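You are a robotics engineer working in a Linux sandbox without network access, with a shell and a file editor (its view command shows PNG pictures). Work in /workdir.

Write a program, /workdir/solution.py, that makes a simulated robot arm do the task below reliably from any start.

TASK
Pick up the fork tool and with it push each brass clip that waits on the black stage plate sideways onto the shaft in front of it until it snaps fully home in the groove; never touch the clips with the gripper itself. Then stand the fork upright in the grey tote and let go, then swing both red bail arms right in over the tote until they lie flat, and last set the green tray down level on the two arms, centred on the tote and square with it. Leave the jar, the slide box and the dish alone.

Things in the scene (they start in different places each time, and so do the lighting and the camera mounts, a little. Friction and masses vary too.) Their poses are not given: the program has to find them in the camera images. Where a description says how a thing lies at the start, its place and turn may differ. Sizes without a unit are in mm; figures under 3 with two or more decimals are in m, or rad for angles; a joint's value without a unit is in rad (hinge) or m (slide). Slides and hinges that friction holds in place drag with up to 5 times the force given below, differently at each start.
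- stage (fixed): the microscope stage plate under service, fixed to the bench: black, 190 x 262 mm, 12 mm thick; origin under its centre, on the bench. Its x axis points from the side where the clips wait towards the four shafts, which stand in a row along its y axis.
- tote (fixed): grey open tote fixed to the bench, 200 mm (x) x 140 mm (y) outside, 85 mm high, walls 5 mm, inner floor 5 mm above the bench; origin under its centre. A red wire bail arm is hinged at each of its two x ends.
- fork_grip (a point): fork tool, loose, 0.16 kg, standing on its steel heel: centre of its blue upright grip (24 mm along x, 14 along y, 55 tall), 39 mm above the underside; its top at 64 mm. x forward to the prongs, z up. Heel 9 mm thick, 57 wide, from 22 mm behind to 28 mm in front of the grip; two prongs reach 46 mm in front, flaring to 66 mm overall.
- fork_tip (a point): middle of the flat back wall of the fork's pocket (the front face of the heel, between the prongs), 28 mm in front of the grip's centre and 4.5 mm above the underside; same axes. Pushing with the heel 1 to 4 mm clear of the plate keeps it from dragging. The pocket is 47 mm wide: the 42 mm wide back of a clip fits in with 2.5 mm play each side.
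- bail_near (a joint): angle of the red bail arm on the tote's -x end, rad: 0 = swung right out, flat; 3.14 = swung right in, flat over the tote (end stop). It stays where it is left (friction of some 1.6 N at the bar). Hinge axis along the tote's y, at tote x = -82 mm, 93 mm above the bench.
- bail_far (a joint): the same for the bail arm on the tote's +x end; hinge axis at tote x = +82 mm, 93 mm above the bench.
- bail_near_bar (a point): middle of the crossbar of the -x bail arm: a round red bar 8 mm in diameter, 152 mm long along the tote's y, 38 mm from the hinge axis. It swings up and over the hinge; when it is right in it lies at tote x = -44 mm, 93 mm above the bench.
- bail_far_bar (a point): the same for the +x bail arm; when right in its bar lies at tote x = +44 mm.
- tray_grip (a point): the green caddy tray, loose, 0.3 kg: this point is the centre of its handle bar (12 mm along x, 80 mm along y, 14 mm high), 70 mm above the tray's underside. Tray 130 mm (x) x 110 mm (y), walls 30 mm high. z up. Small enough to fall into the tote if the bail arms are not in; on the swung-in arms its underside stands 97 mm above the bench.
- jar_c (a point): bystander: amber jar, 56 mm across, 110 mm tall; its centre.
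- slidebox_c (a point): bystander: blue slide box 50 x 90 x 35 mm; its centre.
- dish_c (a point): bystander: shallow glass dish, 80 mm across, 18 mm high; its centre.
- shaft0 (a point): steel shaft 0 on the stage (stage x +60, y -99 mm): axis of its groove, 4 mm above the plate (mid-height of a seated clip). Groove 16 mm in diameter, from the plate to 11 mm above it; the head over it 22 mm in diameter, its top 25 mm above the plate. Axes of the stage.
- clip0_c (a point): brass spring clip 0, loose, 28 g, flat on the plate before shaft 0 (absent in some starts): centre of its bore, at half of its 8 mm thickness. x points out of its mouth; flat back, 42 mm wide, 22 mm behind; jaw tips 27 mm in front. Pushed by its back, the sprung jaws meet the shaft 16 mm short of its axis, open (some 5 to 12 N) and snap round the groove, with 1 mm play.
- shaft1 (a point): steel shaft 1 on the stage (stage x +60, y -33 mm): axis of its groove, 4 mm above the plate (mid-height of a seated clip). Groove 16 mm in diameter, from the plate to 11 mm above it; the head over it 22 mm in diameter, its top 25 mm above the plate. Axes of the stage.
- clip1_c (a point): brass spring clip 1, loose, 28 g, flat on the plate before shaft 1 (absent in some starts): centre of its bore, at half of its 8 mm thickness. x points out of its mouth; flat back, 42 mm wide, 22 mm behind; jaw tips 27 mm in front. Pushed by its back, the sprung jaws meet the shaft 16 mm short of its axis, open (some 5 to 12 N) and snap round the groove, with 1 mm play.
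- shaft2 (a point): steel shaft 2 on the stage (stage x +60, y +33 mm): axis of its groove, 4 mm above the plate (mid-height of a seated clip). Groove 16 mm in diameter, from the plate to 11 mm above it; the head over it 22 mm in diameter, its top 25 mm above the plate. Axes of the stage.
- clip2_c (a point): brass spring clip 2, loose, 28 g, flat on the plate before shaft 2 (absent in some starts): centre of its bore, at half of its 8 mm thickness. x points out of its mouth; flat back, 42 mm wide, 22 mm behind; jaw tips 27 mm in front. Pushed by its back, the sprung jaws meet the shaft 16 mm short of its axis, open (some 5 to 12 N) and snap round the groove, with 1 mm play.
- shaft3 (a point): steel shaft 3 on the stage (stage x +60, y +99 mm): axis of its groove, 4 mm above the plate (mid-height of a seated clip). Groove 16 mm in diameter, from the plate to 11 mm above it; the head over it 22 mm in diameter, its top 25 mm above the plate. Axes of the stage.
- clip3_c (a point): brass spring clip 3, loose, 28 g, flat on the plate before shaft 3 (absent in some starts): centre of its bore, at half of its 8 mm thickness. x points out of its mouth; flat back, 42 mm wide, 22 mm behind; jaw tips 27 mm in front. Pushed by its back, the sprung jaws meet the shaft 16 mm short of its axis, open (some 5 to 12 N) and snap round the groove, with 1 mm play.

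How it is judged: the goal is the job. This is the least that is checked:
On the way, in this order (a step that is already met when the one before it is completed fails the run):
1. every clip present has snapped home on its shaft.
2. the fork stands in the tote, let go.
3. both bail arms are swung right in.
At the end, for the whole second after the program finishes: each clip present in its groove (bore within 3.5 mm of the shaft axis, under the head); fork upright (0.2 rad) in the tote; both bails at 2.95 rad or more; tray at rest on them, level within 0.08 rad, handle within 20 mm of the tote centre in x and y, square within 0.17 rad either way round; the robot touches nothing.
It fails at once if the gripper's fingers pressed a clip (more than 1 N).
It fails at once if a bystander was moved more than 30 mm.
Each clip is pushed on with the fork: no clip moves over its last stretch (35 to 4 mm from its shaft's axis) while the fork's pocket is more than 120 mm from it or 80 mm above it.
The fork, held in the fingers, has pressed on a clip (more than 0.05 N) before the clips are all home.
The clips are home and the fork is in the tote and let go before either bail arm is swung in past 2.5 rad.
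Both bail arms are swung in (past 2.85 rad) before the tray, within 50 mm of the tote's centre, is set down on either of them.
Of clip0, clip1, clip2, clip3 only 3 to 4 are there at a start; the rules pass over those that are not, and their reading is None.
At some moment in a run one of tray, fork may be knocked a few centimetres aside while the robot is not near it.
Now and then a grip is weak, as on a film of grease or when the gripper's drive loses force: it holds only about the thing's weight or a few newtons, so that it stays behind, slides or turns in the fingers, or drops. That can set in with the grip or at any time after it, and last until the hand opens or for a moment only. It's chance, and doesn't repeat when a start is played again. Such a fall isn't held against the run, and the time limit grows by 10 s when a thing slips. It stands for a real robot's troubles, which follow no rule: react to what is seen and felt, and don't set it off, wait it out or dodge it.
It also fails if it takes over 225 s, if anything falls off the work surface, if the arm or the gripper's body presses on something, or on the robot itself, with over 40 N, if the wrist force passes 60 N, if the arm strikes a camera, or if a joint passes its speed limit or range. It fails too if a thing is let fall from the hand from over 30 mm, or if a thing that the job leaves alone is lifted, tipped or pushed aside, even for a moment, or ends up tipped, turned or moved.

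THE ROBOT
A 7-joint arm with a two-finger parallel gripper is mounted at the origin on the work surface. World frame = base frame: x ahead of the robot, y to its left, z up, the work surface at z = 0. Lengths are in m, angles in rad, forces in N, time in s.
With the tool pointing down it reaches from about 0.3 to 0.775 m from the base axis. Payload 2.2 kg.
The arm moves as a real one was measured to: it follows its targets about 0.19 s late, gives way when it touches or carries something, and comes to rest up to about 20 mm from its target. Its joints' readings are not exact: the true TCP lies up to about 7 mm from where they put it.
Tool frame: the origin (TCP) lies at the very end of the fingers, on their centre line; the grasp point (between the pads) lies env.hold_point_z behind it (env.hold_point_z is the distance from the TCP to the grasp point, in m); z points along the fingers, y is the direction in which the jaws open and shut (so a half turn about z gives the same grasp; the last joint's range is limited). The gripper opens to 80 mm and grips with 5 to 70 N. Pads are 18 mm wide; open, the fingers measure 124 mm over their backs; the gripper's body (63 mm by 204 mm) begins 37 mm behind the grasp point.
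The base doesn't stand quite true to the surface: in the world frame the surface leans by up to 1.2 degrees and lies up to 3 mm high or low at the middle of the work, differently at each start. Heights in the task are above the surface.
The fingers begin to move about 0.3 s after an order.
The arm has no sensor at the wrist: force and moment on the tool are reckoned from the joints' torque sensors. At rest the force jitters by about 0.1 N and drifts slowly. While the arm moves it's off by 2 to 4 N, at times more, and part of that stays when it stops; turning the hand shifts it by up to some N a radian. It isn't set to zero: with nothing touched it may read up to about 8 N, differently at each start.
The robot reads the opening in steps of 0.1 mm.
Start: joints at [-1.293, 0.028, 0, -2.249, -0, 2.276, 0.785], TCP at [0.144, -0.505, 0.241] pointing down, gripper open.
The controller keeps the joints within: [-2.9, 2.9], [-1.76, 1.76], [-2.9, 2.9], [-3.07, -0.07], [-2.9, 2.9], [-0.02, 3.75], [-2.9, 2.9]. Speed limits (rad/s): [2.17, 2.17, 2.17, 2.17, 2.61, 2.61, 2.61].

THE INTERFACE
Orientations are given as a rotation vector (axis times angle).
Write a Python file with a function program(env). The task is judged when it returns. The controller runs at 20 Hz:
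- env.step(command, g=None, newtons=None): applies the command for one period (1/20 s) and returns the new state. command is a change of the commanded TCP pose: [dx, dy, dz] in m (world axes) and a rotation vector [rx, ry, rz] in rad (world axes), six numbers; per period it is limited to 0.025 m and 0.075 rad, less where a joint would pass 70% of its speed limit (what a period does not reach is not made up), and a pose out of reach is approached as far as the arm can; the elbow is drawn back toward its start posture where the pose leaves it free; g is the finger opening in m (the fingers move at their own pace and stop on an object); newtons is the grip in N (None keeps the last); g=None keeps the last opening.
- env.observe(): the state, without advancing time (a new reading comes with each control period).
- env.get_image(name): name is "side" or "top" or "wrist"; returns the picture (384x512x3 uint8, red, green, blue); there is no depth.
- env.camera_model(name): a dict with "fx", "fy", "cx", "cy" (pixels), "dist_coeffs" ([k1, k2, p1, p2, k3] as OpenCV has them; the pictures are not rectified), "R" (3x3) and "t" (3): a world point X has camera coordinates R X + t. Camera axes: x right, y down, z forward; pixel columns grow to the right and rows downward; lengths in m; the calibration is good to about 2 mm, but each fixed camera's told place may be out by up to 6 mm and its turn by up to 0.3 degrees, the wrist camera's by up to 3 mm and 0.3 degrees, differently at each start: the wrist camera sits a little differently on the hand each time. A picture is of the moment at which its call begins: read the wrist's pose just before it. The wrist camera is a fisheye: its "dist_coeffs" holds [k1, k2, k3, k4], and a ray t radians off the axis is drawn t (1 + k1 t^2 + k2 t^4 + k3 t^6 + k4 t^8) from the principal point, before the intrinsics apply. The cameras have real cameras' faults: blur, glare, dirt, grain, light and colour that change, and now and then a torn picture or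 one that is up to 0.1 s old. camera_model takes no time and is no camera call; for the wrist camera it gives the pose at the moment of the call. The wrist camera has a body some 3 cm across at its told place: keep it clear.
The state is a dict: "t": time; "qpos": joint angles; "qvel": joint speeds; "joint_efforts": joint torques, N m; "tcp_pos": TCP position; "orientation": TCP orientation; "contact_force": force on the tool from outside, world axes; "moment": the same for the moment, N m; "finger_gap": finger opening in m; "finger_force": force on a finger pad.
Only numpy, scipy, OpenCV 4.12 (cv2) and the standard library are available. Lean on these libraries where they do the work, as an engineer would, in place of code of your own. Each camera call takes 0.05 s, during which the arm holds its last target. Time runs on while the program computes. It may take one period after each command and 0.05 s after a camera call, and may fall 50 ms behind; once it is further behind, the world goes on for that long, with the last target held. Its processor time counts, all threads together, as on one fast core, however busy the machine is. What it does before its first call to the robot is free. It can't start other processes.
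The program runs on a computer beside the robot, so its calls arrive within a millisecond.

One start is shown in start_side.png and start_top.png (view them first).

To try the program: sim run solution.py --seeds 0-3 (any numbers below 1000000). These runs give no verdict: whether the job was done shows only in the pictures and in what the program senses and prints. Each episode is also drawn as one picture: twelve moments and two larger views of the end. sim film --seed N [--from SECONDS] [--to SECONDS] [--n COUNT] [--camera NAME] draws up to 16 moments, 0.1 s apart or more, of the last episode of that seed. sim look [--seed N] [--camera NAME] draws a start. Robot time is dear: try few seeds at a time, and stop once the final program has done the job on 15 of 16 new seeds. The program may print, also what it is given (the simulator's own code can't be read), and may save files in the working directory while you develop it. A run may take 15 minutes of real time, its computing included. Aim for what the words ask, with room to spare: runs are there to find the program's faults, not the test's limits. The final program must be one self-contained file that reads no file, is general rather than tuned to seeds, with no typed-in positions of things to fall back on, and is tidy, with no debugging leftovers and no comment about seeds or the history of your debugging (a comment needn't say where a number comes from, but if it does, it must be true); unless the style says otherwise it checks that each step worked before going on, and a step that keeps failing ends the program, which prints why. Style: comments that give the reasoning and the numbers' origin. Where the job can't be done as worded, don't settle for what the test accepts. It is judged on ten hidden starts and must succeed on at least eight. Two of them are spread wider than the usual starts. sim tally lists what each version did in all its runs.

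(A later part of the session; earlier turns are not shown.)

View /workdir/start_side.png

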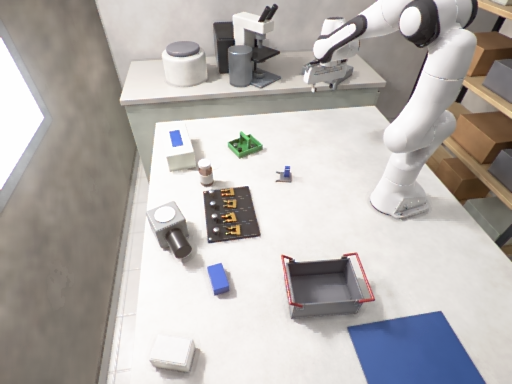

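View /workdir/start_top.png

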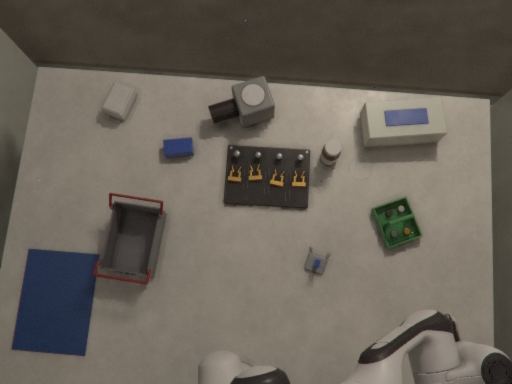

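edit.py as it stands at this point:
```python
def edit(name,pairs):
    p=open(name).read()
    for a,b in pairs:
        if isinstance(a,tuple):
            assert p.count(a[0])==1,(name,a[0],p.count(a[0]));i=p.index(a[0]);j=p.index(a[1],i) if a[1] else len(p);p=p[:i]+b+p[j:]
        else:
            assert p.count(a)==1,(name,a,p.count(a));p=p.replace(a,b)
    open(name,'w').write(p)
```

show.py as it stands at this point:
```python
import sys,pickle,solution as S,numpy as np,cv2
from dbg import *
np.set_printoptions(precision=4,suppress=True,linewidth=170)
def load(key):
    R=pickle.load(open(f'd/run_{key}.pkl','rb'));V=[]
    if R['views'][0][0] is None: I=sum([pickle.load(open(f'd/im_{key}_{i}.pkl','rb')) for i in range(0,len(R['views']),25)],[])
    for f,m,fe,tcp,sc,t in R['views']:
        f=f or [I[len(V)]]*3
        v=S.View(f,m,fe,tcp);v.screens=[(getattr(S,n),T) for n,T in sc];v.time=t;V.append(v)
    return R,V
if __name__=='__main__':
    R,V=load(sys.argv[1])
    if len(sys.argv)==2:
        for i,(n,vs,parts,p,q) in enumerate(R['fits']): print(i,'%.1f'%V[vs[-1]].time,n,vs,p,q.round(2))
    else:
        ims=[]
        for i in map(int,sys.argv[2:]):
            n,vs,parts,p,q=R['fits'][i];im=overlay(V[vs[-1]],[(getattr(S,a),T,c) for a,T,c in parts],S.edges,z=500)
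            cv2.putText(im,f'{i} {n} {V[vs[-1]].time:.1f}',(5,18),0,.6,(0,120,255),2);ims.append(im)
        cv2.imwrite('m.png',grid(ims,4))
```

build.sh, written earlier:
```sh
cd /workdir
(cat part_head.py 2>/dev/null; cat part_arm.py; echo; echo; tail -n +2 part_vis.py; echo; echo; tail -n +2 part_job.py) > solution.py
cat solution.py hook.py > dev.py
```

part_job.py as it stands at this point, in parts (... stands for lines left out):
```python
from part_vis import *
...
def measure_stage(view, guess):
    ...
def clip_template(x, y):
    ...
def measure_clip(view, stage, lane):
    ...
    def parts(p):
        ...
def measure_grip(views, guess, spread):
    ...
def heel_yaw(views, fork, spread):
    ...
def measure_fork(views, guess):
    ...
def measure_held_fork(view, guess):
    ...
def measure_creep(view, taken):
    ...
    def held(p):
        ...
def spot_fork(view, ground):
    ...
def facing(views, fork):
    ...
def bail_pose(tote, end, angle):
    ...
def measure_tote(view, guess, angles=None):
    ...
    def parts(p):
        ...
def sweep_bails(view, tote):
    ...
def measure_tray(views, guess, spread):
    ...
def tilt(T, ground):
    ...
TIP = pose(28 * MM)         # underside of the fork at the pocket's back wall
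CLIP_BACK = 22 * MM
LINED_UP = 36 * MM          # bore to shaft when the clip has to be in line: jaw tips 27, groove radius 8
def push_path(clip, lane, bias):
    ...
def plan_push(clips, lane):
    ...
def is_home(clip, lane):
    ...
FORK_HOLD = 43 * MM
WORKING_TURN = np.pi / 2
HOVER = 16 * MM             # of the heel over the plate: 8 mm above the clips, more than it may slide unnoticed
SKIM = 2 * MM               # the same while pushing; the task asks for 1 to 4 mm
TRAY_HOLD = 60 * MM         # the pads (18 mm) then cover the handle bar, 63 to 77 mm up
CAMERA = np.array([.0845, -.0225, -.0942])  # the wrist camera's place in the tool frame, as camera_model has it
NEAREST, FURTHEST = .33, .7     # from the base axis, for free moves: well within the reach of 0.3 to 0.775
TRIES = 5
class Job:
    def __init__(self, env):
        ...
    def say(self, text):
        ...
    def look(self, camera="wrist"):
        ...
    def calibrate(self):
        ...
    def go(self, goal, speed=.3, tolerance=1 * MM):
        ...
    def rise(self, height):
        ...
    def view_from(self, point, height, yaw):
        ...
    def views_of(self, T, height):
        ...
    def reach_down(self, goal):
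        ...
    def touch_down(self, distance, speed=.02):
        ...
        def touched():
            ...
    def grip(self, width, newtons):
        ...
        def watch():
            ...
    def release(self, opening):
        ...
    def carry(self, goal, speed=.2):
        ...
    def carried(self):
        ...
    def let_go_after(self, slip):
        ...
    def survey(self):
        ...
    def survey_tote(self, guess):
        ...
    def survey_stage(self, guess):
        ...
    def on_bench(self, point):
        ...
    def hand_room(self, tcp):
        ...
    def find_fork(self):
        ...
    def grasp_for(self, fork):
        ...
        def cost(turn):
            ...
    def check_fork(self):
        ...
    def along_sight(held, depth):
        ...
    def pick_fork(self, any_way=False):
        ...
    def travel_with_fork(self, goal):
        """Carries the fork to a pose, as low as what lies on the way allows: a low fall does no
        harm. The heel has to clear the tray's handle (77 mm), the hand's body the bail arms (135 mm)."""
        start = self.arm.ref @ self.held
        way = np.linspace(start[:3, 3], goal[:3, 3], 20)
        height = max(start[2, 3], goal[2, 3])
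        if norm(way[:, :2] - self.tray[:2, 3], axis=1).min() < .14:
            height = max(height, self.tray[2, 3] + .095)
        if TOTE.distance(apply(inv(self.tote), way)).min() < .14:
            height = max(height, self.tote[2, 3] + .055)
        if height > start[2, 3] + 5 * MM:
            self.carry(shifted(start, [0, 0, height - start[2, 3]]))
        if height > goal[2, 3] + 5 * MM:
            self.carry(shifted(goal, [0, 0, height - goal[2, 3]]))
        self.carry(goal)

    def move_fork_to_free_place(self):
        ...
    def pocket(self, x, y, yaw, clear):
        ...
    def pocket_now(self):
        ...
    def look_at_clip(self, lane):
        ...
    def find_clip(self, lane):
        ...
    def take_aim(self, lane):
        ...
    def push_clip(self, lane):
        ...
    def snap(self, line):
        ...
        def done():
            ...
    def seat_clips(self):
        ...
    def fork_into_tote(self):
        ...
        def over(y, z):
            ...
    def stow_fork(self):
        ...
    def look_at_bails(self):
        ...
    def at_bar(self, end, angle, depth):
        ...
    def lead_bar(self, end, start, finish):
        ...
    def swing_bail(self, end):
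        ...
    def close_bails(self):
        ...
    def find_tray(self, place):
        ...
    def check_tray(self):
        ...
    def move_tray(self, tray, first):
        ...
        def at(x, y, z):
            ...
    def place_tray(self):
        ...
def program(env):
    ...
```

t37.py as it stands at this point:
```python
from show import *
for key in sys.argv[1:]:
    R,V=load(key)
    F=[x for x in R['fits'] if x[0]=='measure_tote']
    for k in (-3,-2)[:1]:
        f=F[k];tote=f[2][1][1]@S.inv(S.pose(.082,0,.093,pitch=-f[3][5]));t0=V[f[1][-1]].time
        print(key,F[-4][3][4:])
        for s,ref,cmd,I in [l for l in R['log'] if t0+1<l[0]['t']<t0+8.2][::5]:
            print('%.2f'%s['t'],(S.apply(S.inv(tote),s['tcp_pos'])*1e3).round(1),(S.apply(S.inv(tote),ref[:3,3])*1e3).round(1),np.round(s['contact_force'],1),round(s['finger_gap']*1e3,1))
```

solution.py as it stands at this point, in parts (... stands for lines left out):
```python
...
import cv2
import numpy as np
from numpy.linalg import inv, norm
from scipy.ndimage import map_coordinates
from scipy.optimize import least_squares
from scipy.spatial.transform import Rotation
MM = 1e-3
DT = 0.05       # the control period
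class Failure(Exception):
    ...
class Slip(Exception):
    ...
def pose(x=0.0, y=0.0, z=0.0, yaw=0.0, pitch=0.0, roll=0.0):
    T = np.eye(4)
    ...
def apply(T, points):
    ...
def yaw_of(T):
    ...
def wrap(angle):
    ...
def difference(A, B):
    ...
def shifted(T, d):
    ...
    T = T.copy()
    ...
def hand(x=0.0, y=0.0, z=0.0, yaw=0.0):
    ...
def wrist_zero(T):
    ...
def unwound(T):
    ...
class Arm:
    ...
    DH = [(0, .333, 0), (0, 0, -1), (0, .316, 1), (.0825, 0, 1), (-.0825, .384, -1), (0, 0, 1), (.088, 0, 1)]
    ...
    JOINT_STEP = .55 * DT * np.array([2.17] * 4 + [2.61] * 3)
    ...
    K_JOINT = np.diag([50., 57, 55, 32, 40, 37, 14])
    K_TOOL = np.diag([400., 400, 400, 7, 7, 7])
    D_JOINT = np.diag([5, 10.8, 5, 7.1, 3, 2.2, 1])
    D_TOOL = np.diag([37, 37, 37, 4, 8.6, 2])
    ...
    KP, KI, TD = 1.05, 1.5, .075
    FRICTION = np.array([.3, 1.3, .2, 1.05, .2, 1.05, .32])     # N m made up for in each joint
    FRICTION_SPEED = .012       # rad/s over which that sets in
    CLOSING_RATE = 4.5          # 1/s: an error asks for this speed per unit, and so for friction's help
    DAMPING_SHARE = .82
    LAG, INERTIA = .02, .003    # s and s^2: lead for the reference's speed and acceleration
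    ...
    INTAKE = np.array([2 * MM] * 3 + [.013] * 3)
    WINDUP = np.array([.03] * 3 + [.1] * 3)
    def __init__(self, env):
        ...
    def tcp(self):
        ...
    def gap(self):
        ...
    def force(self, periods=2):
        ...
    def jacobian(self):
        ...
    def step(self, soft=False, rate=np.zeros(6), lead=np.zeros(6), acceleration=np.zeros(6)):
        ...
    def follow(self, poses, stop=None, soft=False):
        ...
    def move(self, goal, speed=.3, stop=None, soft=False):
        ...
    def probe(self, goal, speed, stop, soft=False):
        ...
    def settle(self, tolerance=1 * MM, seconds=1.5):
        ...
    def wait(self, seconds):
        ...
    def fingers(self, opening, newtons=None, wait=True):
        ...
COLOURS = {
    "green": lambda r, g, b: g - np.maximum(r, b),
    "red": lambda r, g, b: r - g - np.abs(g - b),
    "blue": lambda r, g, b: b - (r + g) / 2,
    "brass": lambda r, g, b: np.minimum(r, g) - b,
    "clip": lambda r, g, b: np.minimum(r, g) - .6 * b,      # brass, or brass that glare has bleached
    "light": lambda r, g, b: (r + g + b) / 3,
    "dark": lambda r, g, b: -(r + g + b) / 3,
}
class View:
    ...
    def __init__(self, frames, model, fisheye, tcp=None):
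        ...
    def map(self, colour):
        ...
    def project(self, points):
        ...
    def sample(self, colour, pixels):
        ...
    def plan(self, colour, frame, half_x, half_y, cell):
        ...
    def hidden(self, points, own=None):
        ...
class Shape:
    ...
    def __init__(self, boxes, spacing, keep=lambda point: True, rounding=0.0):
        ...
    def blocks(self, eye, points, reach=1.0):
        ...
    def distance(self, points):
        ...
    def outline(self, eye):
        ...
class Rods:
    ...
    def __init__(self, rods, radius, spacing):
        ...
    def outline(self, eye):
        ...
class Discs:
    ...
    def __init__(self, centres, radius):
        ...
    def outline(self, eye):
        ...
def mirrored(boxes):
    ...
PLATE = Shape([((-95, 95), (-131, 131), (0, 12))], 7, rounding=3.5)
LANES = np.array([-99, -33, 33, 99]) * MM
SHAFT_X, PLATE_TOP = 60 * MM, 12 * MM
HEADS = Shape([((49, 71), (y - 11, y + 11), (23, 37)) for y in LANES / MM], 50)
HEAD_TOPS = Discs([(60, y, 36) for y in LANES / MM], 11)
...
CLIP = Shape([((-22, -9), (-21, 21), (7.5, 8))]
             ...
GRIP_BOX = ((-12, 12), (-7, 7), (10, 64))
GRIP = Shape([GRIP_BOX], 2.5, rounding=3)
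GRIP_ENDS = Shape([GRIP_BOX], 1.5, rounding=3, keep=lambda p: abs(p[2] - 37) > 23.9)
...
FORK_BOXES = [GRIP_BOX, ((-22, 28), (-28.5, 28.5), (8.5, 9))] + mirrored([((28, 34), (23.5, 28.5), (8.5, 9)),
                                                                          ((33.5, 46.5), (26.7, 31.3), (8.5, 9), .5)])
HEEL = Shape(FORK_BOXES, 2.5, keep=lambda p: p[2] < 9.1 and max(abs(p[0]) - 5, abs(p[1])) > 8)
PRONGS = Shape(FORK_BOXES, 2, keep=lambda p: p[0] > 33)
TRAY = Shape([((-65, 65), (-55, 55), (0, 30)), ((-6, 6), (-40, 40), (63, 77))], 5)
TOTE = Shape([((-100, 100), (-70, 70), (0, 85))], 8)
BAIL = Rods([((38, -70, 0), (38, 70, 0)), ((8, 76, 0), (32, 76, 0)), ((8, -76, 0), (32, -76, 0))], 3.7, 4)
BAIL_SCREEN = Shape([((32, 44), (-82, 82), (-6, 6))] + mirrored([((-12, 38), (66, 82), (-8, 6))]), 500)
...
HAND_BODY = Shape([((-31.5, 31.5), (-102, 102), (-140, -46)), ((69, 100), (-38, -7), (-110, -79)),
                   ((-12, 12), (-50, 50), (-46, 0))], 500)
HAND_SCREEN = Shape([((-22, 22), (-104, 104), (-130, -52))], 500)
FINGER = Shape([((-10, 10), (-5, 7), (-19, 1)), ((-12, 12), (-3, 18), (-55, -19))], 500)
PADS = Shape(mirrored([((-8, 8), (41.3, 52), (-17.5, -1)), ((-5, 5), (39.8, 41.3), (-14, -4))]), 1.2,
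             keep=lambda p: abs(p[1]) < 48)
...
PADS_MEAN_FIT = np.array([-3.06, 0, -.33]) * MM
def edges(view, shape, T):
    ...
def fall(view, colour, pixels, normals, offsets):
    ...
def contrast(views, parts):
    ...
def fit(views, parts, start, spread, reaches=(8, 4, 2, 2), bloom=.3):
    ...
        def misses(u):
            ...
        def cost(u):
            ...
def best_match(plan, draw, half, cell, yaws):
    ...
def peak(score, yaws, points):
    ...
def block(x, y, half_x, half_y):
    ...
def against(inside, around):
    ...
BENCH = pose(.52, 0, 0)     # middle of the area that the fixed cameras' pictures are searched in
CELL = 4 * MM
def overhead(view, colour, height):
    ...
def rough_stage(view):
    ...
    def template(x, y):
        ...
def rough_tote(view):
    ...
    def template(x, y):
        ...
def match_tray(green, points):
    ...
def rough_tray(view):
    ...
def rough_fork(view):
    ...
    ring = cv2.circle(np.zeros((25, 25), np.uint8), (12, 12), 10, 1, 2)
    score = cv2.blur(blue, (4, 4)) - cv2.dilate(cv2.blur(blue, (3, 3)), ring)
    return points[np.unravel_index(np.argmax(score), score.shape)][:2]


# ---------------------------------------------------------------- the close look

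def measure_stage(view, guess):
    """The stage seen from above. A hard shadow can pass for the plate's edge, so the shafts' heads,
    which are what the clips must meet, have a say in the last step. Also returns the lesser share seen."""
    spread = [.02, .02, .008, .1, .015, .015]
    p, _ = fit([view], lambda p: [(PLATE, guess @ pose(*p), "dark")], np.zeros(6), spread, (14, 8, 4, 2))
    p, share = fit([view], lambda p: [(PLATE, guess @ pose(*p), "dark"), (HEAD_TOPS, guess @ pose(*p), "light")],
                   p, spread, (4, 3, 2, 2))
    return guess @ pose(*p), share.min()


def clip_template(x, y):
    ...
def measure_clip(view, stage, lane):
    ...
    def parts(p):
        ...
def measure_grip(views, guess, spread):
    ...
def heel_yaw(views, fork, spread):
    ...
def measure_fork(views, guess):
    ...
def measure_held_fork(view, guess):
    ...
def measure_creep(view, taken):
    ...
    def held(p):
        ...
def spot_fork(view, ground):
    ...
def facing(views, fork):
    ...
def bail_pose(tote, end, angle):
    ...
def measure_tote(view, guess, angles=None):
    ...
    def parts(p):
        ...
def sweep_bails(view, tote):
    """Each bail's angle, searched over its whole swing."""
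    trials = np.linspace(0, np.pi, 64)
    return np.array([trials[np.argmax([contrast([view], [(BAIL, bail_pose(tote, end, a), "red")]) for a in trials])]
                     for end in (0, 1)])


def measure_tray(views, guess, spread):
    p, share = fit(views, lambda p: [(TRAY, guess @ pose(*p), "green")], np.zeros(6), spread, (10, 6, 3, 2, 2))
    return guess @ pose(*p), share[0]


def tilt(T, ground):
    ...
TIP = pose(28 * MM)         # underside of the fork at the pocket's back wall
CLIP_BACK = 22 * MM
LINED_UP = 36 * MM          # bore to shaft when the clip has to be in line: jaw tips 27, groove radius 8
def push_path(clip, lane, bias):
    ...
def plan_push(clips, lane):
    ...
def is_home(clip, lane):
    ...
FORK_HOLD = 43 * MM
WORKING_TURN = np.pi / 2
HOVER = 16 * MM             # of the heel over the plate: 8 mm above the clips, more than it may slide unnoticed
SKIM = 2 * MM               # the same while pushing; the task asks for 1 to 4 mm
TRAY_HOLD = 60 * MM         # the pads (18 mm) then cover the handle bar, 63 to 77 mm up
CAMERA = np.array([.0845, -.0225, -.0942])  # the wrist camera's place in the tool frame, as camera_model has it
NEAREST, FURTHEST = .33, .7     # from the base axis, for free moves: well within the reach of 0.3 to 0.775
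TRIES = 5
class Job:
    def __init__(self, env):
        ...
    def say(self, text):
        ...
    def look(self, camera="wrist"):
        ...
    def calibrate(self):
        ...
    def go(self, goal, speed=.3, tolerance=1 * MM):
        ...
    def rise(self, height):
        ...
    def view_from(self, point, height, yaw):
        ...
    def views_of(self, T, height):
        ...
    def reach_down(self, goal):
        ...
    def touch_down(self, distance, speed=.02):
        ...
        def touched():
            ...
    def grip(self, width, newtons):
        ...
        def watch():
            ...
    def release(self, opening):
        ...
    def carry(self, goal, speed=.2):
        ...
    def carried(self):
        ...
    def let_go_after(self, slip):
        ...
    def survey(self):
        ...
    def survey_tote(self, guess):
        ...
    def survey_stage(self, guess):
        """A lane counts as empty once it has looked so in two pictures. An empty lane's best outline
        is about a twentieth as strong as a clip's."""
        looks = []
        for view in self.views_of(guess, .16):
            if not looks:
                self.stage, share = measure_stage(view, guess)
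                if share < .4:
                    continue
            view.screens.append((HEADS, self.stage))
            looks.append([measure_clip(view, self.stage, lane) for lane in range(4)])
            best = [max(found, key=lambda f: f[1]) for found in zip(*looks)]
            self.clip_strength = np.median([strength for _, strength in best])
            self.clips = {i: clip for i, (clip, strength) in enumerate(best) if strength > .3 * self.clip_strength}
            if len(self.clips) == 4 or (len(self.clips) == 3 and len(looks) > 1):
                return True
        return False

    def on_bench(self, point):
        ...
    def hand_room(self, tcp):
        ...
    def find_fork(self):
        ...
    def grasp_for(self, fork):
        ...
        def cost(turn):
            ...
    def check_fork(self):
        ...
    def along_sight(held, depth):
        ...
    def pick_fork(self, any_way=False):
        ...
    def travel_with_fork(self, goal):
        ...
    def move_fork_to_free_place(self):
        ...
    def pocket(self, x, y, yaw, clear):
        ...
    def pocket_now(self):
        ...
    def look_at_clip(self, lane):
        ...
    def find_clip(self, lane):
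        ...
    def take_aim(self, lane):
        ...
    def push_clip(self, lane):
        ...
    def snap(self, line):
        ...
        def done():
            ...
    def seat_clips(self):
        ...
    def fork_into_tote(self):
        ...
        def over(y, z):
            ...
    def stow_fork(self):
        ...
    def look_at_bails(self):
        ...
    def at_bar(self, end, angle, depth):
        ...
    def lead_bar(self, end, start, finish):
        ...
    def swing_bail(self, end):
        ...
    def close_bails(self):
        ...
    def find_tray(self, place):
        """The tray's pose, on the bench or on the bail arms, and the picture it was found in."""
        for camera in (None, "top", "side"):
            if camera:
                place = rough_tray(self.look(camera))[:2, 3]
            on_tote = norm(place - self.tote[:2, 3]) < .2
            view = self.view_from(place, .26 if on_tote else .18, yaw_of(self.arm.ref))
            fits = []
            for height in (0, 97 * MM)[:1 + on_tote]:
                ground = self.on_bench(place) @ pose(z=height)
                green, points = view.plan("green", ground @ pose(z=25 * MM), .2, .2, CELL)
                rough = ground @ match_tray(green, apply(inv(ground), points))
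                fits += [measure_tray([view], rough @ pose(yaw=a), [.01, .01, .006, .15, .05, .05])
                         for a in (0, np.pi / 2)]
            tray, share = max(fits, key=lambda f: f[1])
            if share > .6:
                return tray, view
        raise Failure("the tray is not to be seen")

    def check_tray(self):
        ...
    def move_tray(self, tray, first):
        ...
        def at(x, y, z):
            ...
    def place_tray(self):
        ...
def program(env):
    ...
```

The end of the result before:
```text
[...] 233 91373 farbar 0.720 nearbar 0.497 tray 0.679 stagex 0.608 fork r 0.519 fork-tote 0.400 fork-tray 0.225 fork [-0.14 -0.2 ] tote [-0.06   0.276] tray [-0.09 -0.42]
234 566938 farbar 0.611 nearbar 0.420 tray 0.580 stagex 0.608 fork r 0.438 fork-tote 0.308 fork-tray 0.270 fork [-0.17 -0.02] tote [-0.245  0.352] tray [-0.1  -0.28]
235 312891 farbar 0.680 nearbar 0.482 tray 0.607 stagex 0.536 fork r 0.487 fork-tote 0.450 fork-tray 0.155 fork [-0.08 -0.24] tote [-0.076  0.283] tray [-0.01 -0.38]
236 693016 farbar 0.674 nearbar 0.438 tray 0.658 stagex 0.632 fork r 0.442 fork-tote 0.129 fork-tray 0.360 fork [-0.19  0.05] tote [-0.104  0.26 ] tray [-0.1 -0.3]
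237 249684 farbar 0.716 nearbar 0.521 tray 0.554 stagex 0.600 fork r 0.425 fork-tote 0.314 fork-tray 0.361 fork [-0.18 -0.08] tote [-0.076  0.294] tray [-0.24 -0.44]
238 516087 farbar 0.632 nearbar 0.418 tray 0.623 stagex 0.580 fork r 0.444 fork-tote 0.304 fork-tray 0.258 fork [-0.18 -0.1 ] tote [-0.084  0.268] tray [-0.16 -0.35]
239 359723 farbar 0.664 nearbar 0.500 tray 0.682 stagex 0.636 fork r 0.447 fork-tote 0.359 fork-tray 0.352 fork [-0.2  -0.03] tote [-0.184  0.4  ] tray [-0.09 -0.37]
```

```bash
cd /workdir && python3 - <<'E'
from edit import edit
edit('part_job.py',[
(('        """Carries the fork to a pose, as low','        if height > start[2, 3] + 5'),'''        """Carries the fork to a pose, as low as what lies on the way allows: a low fall does no harm."""
        start = self.arm.ref @ self.held
        way = [shifted(start, s * difference(goal, start)) for s in np.linspace(0, 1, 16)]
        height = max(start[2, 3], goal[2, 3])
        # The prongs reach 57 mm from the grip; the tray's 30 mm walls reach 85 mm, its 77 mm handle 40.
        to_tray = min(norm(T[:2, 3] - self.tray[:2, 3]) for T in way)
        if to_tray < .15:
            height = max(height, self.tray[2, 3] + (.045 if to_tray > .11 else .095))
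        # With the heel 55 mm up, the hand's body clears a bail arm on end.
        if min(self.hand_room(T @ inv(self.held)) for T in way) < 12 * MM:
            height = max(height, self.tote[2, 3] + .055)
''')])
E
echo '{}' > faults.txt; sh build.sh; sim run dev.py --seeds 226,230,217,8 | grep -v "measure_c"
```

```text
seed 226: ran (103.34 s, 1.39 s of it while the program computed)
  peaks (forces smoothed over 0.04 s; joint_speed as a share of its limit): {'wrist_N': 21.96, 'joint_speed': 0.5}
  printed:
    key 562832
       8.7 s  clips in lanes [0, 1, 2], bail arms at [0.46 0.48] rad
             facing 0.270
             facing 0.678
             felt -3.8
      29.5 s  clip 0 lies 1.4 mm from its shaft's axis
             felt 0.9
      40.2 s  clip 1 lies 1.0 mm from its shaft's axis
             felt 0.9
      50.6 s  clip 2 lies 1.0 mm from its shaft's axis
             facing 0.222
      61.2 s  the fork stands in the tote
      83.5 s  bail arms at [3.14 3.13] rad
     101.8 s  the tray rests on the arms, 5.3 mm off centre, 0.01 rad askew
     101.8 s  done
seed 230: ran (110.56 s, 1.36 s of it while the program computed)
  peaks (forces smoothed over 0.04 s; joint_speed as a share of its limit): {'wrist_N': 43.42, 'joint_speed': 0.45}
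  printed:
    key 71269
       9.2 s  clips in lanes [0, 2, 3], bail arms at [0.09 0.35] rad
             facing 0.275
             facing 0.589
             felt -2.9
      30.0 s  clip 0 lies 0.2 mm from its shaft's axis
             felt 1.7
      41.2 s  clip 2 lies 1.6 mm from its shaft's axis
             felt 0.8
      52.2 s  clip 3 lies 1.3 mm from its shaft's axis
             facing 0.256
      63.0 s  the fork stands in the tote
      88.2 s  bail arms at [3.17 3.12] rad
     108.9 s  the tray rests on the arms, 6.1 mm off centre, 0.00 rad askew
     108.9 s  done
seed 217: ran (108.97 s, 1.37 s of it while the program computed)
  peaks (forces smoothed over 0.04 s; joint_speed as a share of its limit): {'wrist_N': 23.06, 'joint_speed': 0.5}
  printed:
    key 370183
       9.2 s  clips in lanes [0, 1, 3], bail arms at [0.49 0.67] rad
             facing 0.207
             facing 0.458
             felt 2.0
      30.6 s  clip 3 lies 3.1 mm from its shaft's axis
             felt -4.5
      43.3 s  clip 0 lies 1.2 mm from its shaft's axis
             felt 1.2
      54.8 s  clip 1 lies 1.1 mm from its shaft's axis
             facing 0.241
      65.3 s  the fork stands in the tote
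      88.0 s  bail arms at [3.18 3.11] rad
     107.3 s  the tray rests on the arms, 3.2 mm off centre, 0.00 rad askew
     107.3 s  done
seed 8: ran (111.57 s, 1.47 s of it while the program computed)
  peaks (forces smoothed over 0.04 s; joint_speed as a share of its limit): {'wrist_N': 31.07, 'joint_speed': 0.46}
  printed:
    key 169733
       8.9 s  clips in lanes [0, 2, 3], bail arms at [0.47 0.26] rad
             facing 0.322
             facing 0.627
             felt -2.4
      29.0 s  clip 0 lies 1.3 mm from its shaft's axis
             felt 2.2
      40.5 s  clip 2 lies 1.6 mm from its shaft's axis
             felt 0.9
      52.7 s  clip 3 lies 1.2 mm from its shaft's axis
             facing 0.283
      63.4 s  the fork stands in the tote
      89.3 s  bail arms at [3.17 3.12] rad
     110.0 s  the tray rests on the arms, 6.0 mm off centre, 0.00 rad askew
     110.0 s  done
seed 8 drawn, picture: /workdir/pics/film_121_8.png
seed 217 drawn, picture: /workdir/pics/film_121_217.png
seed 226 drawn, picture: /workdir/pics/film_121_226.png
seed 230 drawn, picture: /workdir/pics/film_121_230.png
4 run
```

```bash
cd /workdir && cat > t43.py <<'E'
from show import *
felt={'562832':[(0,-3.8),(1,.9),(2,.9)],'71269':[(0,-2.9),(2,1.7),(3,.8)],'370183':[(3,2),(0,-4.5),(1,1.2)],'169733':[(0,-2.4),(2,2.2),(3,.9)],'53796':[(0,-2.8),(1,.8),(2,1.3),(3,1.2)],'587421':[(0,-2.1),(1,1.3),(2,.9),(3,1.1)],'541645':[(0,-1.4),(1,1),(2,1.3)],'123579':[(1,-1.5),(2,.6),(3,1.3)]}
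for key,fe in felt.items():
    R,V=load(key)
    f=max([x for x in R['fits'] if x[2][0][0]=='BAIL'][:2],key=lambda x:x[4].sum())
    tote=f[2][1][1]@S.inv(S.pose(.082,0,.093,pitch=-f[3][5]))
    sts=[x for x in R['fits'] if x[0]=='measure_stage'];st=sts[-1][2][0][1]
    L=(S.inv(st)@tote)[:3,3]
    sl=np.polyfit([S.LANES[l] for l,_ in fe],np.cumsum([z for _,z in fe])*1e-3,1)
    tr=S.apply(S.inv(st),[x for x in R['fits'] if x[0]=='measure_tray' and len(x[1])==2][0][2][0][1][:3,3])
    F=np.array([l[0]['contact_force'] for l in R['log']]);t=np.array([l[0]['t'] for l in R['log']]);n=np.linalg.norm(F-F[0],axis=1);i=n.argmax()
    print(key,'felt slope %.4f z0 %.1f'%(sl[0],sl[1]*1e3),'tote slope %.4f'%(L[2]/L[1]),'tray slope %.4f'%(tr[2]/tr[1]),'stage z,pitch,roll',sts[0][3][[2,4,5]],sts[-1][3][[2,4,5]],'peak',t[i].round(1),(F[i]-F[0]).round(0))
E
python3 t43.py; sed -i "s/F=\[x for x in R\['fits'\] if x\[0\]=='measure_tote'\]/F=[x for x in R['fits'] if x[2][0][0]=='BAIL']/; s/t0+8.2/t0+10.5/; s/\[::5\]/[::4]/" t37.py; python3 t37.py 71269
```

```text
562832 felt slope 0.0136 z0 -2.4 tote slope 0.0182 tray slope -0.0033 stage z,pitch,roll [-0.0012  0.0039 -0.0164] [-0.0018  0.019  -0.0137] peak 22.0 [ 1.  1. 23.]
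71269 felt slope 0.0127 z0 -1.6 tote slope 0.0164 tray slope 0.0084 stage z,pitch,roll [-0.0032 -0.0077 -0.0107] [-0.0034 -0.0123 -0.0106] peak 73.4 [-31. -17.  32.]
370183 felt slope 0.0231 z0 -0.3 tote slope 0.0201 tray slope 0.0265 stage z,pitch,roll [ 0.0002  0.01   -0.0296] [ 0.0018  0.016  -0.0339] peak 84.9 [-8. -3. 25.]
169733 felt slope 0.0158 z0 -0.8 tote slope 0.0187 tray slope 0.0112 stage z,pitch,roll [-0.0017  0.0045 -0.0191] [-0.001   0.0041 -0.0169] peak 85.1 [12.  6. 25.]
53796 felt slope 0.0170 z0 -1.2 tote slope 0.0179 tray slope 0.0278 stage z,pitch,roll [-0.0024 -0.0013 -0.004 ] [-0.0022  0.0077 -0.0037] peak 85.1 [-29.  -8.  20.]
587421 felt slope 0.0164 z0 -0.4 tote slope 0.0200 tray slope 0.0128 stage z,pitch,roll [-0.0001 -0.007  -0.0255] [ 0.0002 -0.007  -0.0235] peak 110.4 [-12.  -1.  21.]
541645 felt slope 0.0174 z0 0.3 tote slope 0.0225 tray slope 0.0158 stage z,pitch,roll [-0.0033 -0.0082 -0.0177] [-0.0028 -0.0145 -0.0251] peak 78.5 [-9. -2. 24.]
123579 felt slope 0.0144 z0 -1.1 tote slope 0.0154 tray slope 0.0192 stage z,pitch,roll [ 0.0025 -0.0085 -0.0242] [ 0.0023 -0.0023 -0.0254] peak 118.5 [-9. -2. 22.]
71269 [0.1413 0.2869]
68.50 [-120.6   -0.8   88.9] [-119.6    0.    90.6] [ 0.7 -4.6 -2.4] 24.0
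68.70 [-119.8    0.3   90.1] [-119.6    0.    90.6] [ 1.5 -3.5 -1.8] 24.0
68.90 [-119.4   -0.2   90.1] [-119.6    0.    90.6] [ 1.7 -3.7 -1.5] 24.0
69.10 [-119.6    0.1   90.1] [-119.6    0.    90.6] [ 1.6 -3.8 -1.2] 24.0
69.30 [-119.2   -0.4   90.1] [-119.6    0.    90.6] [ 1.3 -3.7 -1.2] 17.8
69.50 [-120.1   -0.    90. ] [-119.6    0.    90.6] [-1.3 -2.3 -1. ] 7.6
69.70 [-120.1    0.1   90.1] [-119.3    0.    92.1] [ 1.  -3.5 -5.1] 7.6
69.90 [-119.9    0.    90.7] [-117.4    0.    98.2] [ -0.4  -2.  -10.3] 7.6
70.10 [-119.1   -0.    93.6] [-114.4    0.   103.7] [ -1.8  -2.9 -10.6] 7.6
70.30 [-117.9   -0.2   97.5] [-113.5    0.   105.1] [ -2.6  -1.9 -10. ] 7.6
70.50 [-117.1   -0.    98.4] [-113.5    0.   105.1] [-0.5 -3.3 -3.2] 9.8
70.70 [-110.9   -0.3  106.1] [-113.5    0.   105.1] [ 0.1 -4.1 -2.3] 23.3
70.90 [-113.9    0.3  103.8] [-113.5    0.   105.1] [ 0.6 -3.8 -2.9] 24.0
71.10 [-112.7   -0.9  104.1] [-113.4    0.   104.7] [ 1.5 -3.9 -1.7] 24.0
71.30 [-113.3   -0.1  104.1] [-113.4    0.   104.5] [ 1.  -3.4 -1.3] 24.0
71.50 [-113.1   -0.5  104.1] [-113.4    0.   104.5] [ 1.3 -3.9 -1.3] 24.0
71.70 [-113.3   -0.2  104.1] [-113.4    0.   104.5] [ 0.7 -4.2 -1.5] 24.0
71.90 [-117.3    0.2  103.5] [-113.4    0.   104.5] [-6.3 -9.   5.9] 8.4
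72.10 [-117.8    0.1  103.6] [-113.4    0.   104.5] [-4.8 -5.3  1.1] 7.2
72.30 [-117.5    0.1  104.1] [-110.2    0.   108.1] [-4.8 -2.6 -8.1] 7.0
72.50 [-116.6    0.1  105.6] [-105.2    0.   112.2] [-11.1  -4.3  -5.3] 7.0
72.70 [-115.4   -0.   107.5] [-99.4   0.  115.3] [-16.   -6.2  -1.7] 6.9
72.90 [-114.2    0.   109.2] [-93.1   0.  117.3] [-23.2  -9.    3.2] 6.9
73.10 [-112.     0.   112.1] [-86.4  -0.  118.2] [-29.  -13.4   9.5] 7.0
73.30 [-104.7   -0.1  117.8] [-79.6   0.  117.9] [-28.6 -14.4  16.5] 11.4
73.50 [-91.3  -0.1 128.2] [-72.8   0.  116.9] [-16.6 -17.8  18.8] 4.2
73.70 [-61.   -0.2 129. ] [-66.4   0.  114.6] [ -1.1 -10.1  25. ] 0.4
73.90 [-55.2  -0.2 127.4] [-60.4   0.  111.3] [  0.4 -10.5  20.5] 0.4
74.10 [-48.1  -0.3 124.1] [-55.2   0.  106.9] [ 3.2 -9.  18.6] 0.4
74.30 [-38.8  -0.2 116.3] [-50.8   0.  101.7] [ 7.9 -7.8 15.2] 0.4
74.50 [-33.9  -0.3 109. ] [-47.4   0.   95.7] [12.5 -5.1 14.4] 0.4
74.70 [-30.8  -0.2 101.4] [-45.1   0.   89.3] [13.6 -3.9 10.9] 0.4
74.90 [-33.5   0.1  92.7] [-44.1   0.   82.5] [ 4.1 -5.1  8.1] 0.4
75.10 [-34.    0.1  92.3] [-44.    0.   79.9] [ 5.5 -5.3 15.6] 0.4
75.30 [-33.9   0.1  92. ] [-44.    0.   74.9] [ 2.8 -7.1 21.7] 0.4
75.50 [-33.9   0.2  91.8] [-44.   -0.   91.9] [ 1.1 -8.9 27.6] 0.4
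75.70 [-40.4  -0.2  93.4] [-44.   -0.   91.9] [ 1.3 -3.  -0.9] 0.4
75.90 [-43.5   0.1  91.4] [-44.   -0.   91.9] [ 1.1 -2.6 -0.7] 16.2
76.10 [-43.8  -0.1  91.2] [-44.   -0.   91.9] [ 0.7 -2.3 -0.6] 23.9
76.30 [-43.8  -0.1  91.1] [-44.   -0.   91.9] [ 0.9 -2.5 -0.9] 24.0
76.50 [-43.2   0.   99.9] [-43.9  -0.1 104.2] [ 0.2 -3.4 -3.6] 24.0
76.70 [-42.1  -0.1 134.5] [-43.5  -0.5 136.1] [-0.1 -3.5 -2.1] 24.0
76.90 [-42.4  -1.4 163.3] [-43.1  -0.8 163.2] [-1.3 -3.6 -1.1] 24.0
77.10 [-42.5  -1.4 170.1] [-43.   -0.8 170.6] [ 1.1 -3.8 -0.9] 24.0
77.30 [-30.8   1.2 171.3] [-28.4  -0.8 168.2] [-1.8 -4.5 -1.7] 24.0
77.50 [  9.9  -0.  164.1] [  9.8  -0.6 162. ] [-0.8 -3.9 -1.1] 24.0
77.70 [ 60.9   1.  153.1] [ 65.5  -0.3 152.9] [ 0.7 -3.6 -1.6] 24.0
77.90 [102.3  -1.2 145.6] [103.6  -0.1 146.7] [ 0.5 -4.4 -1.1] 24.0
```

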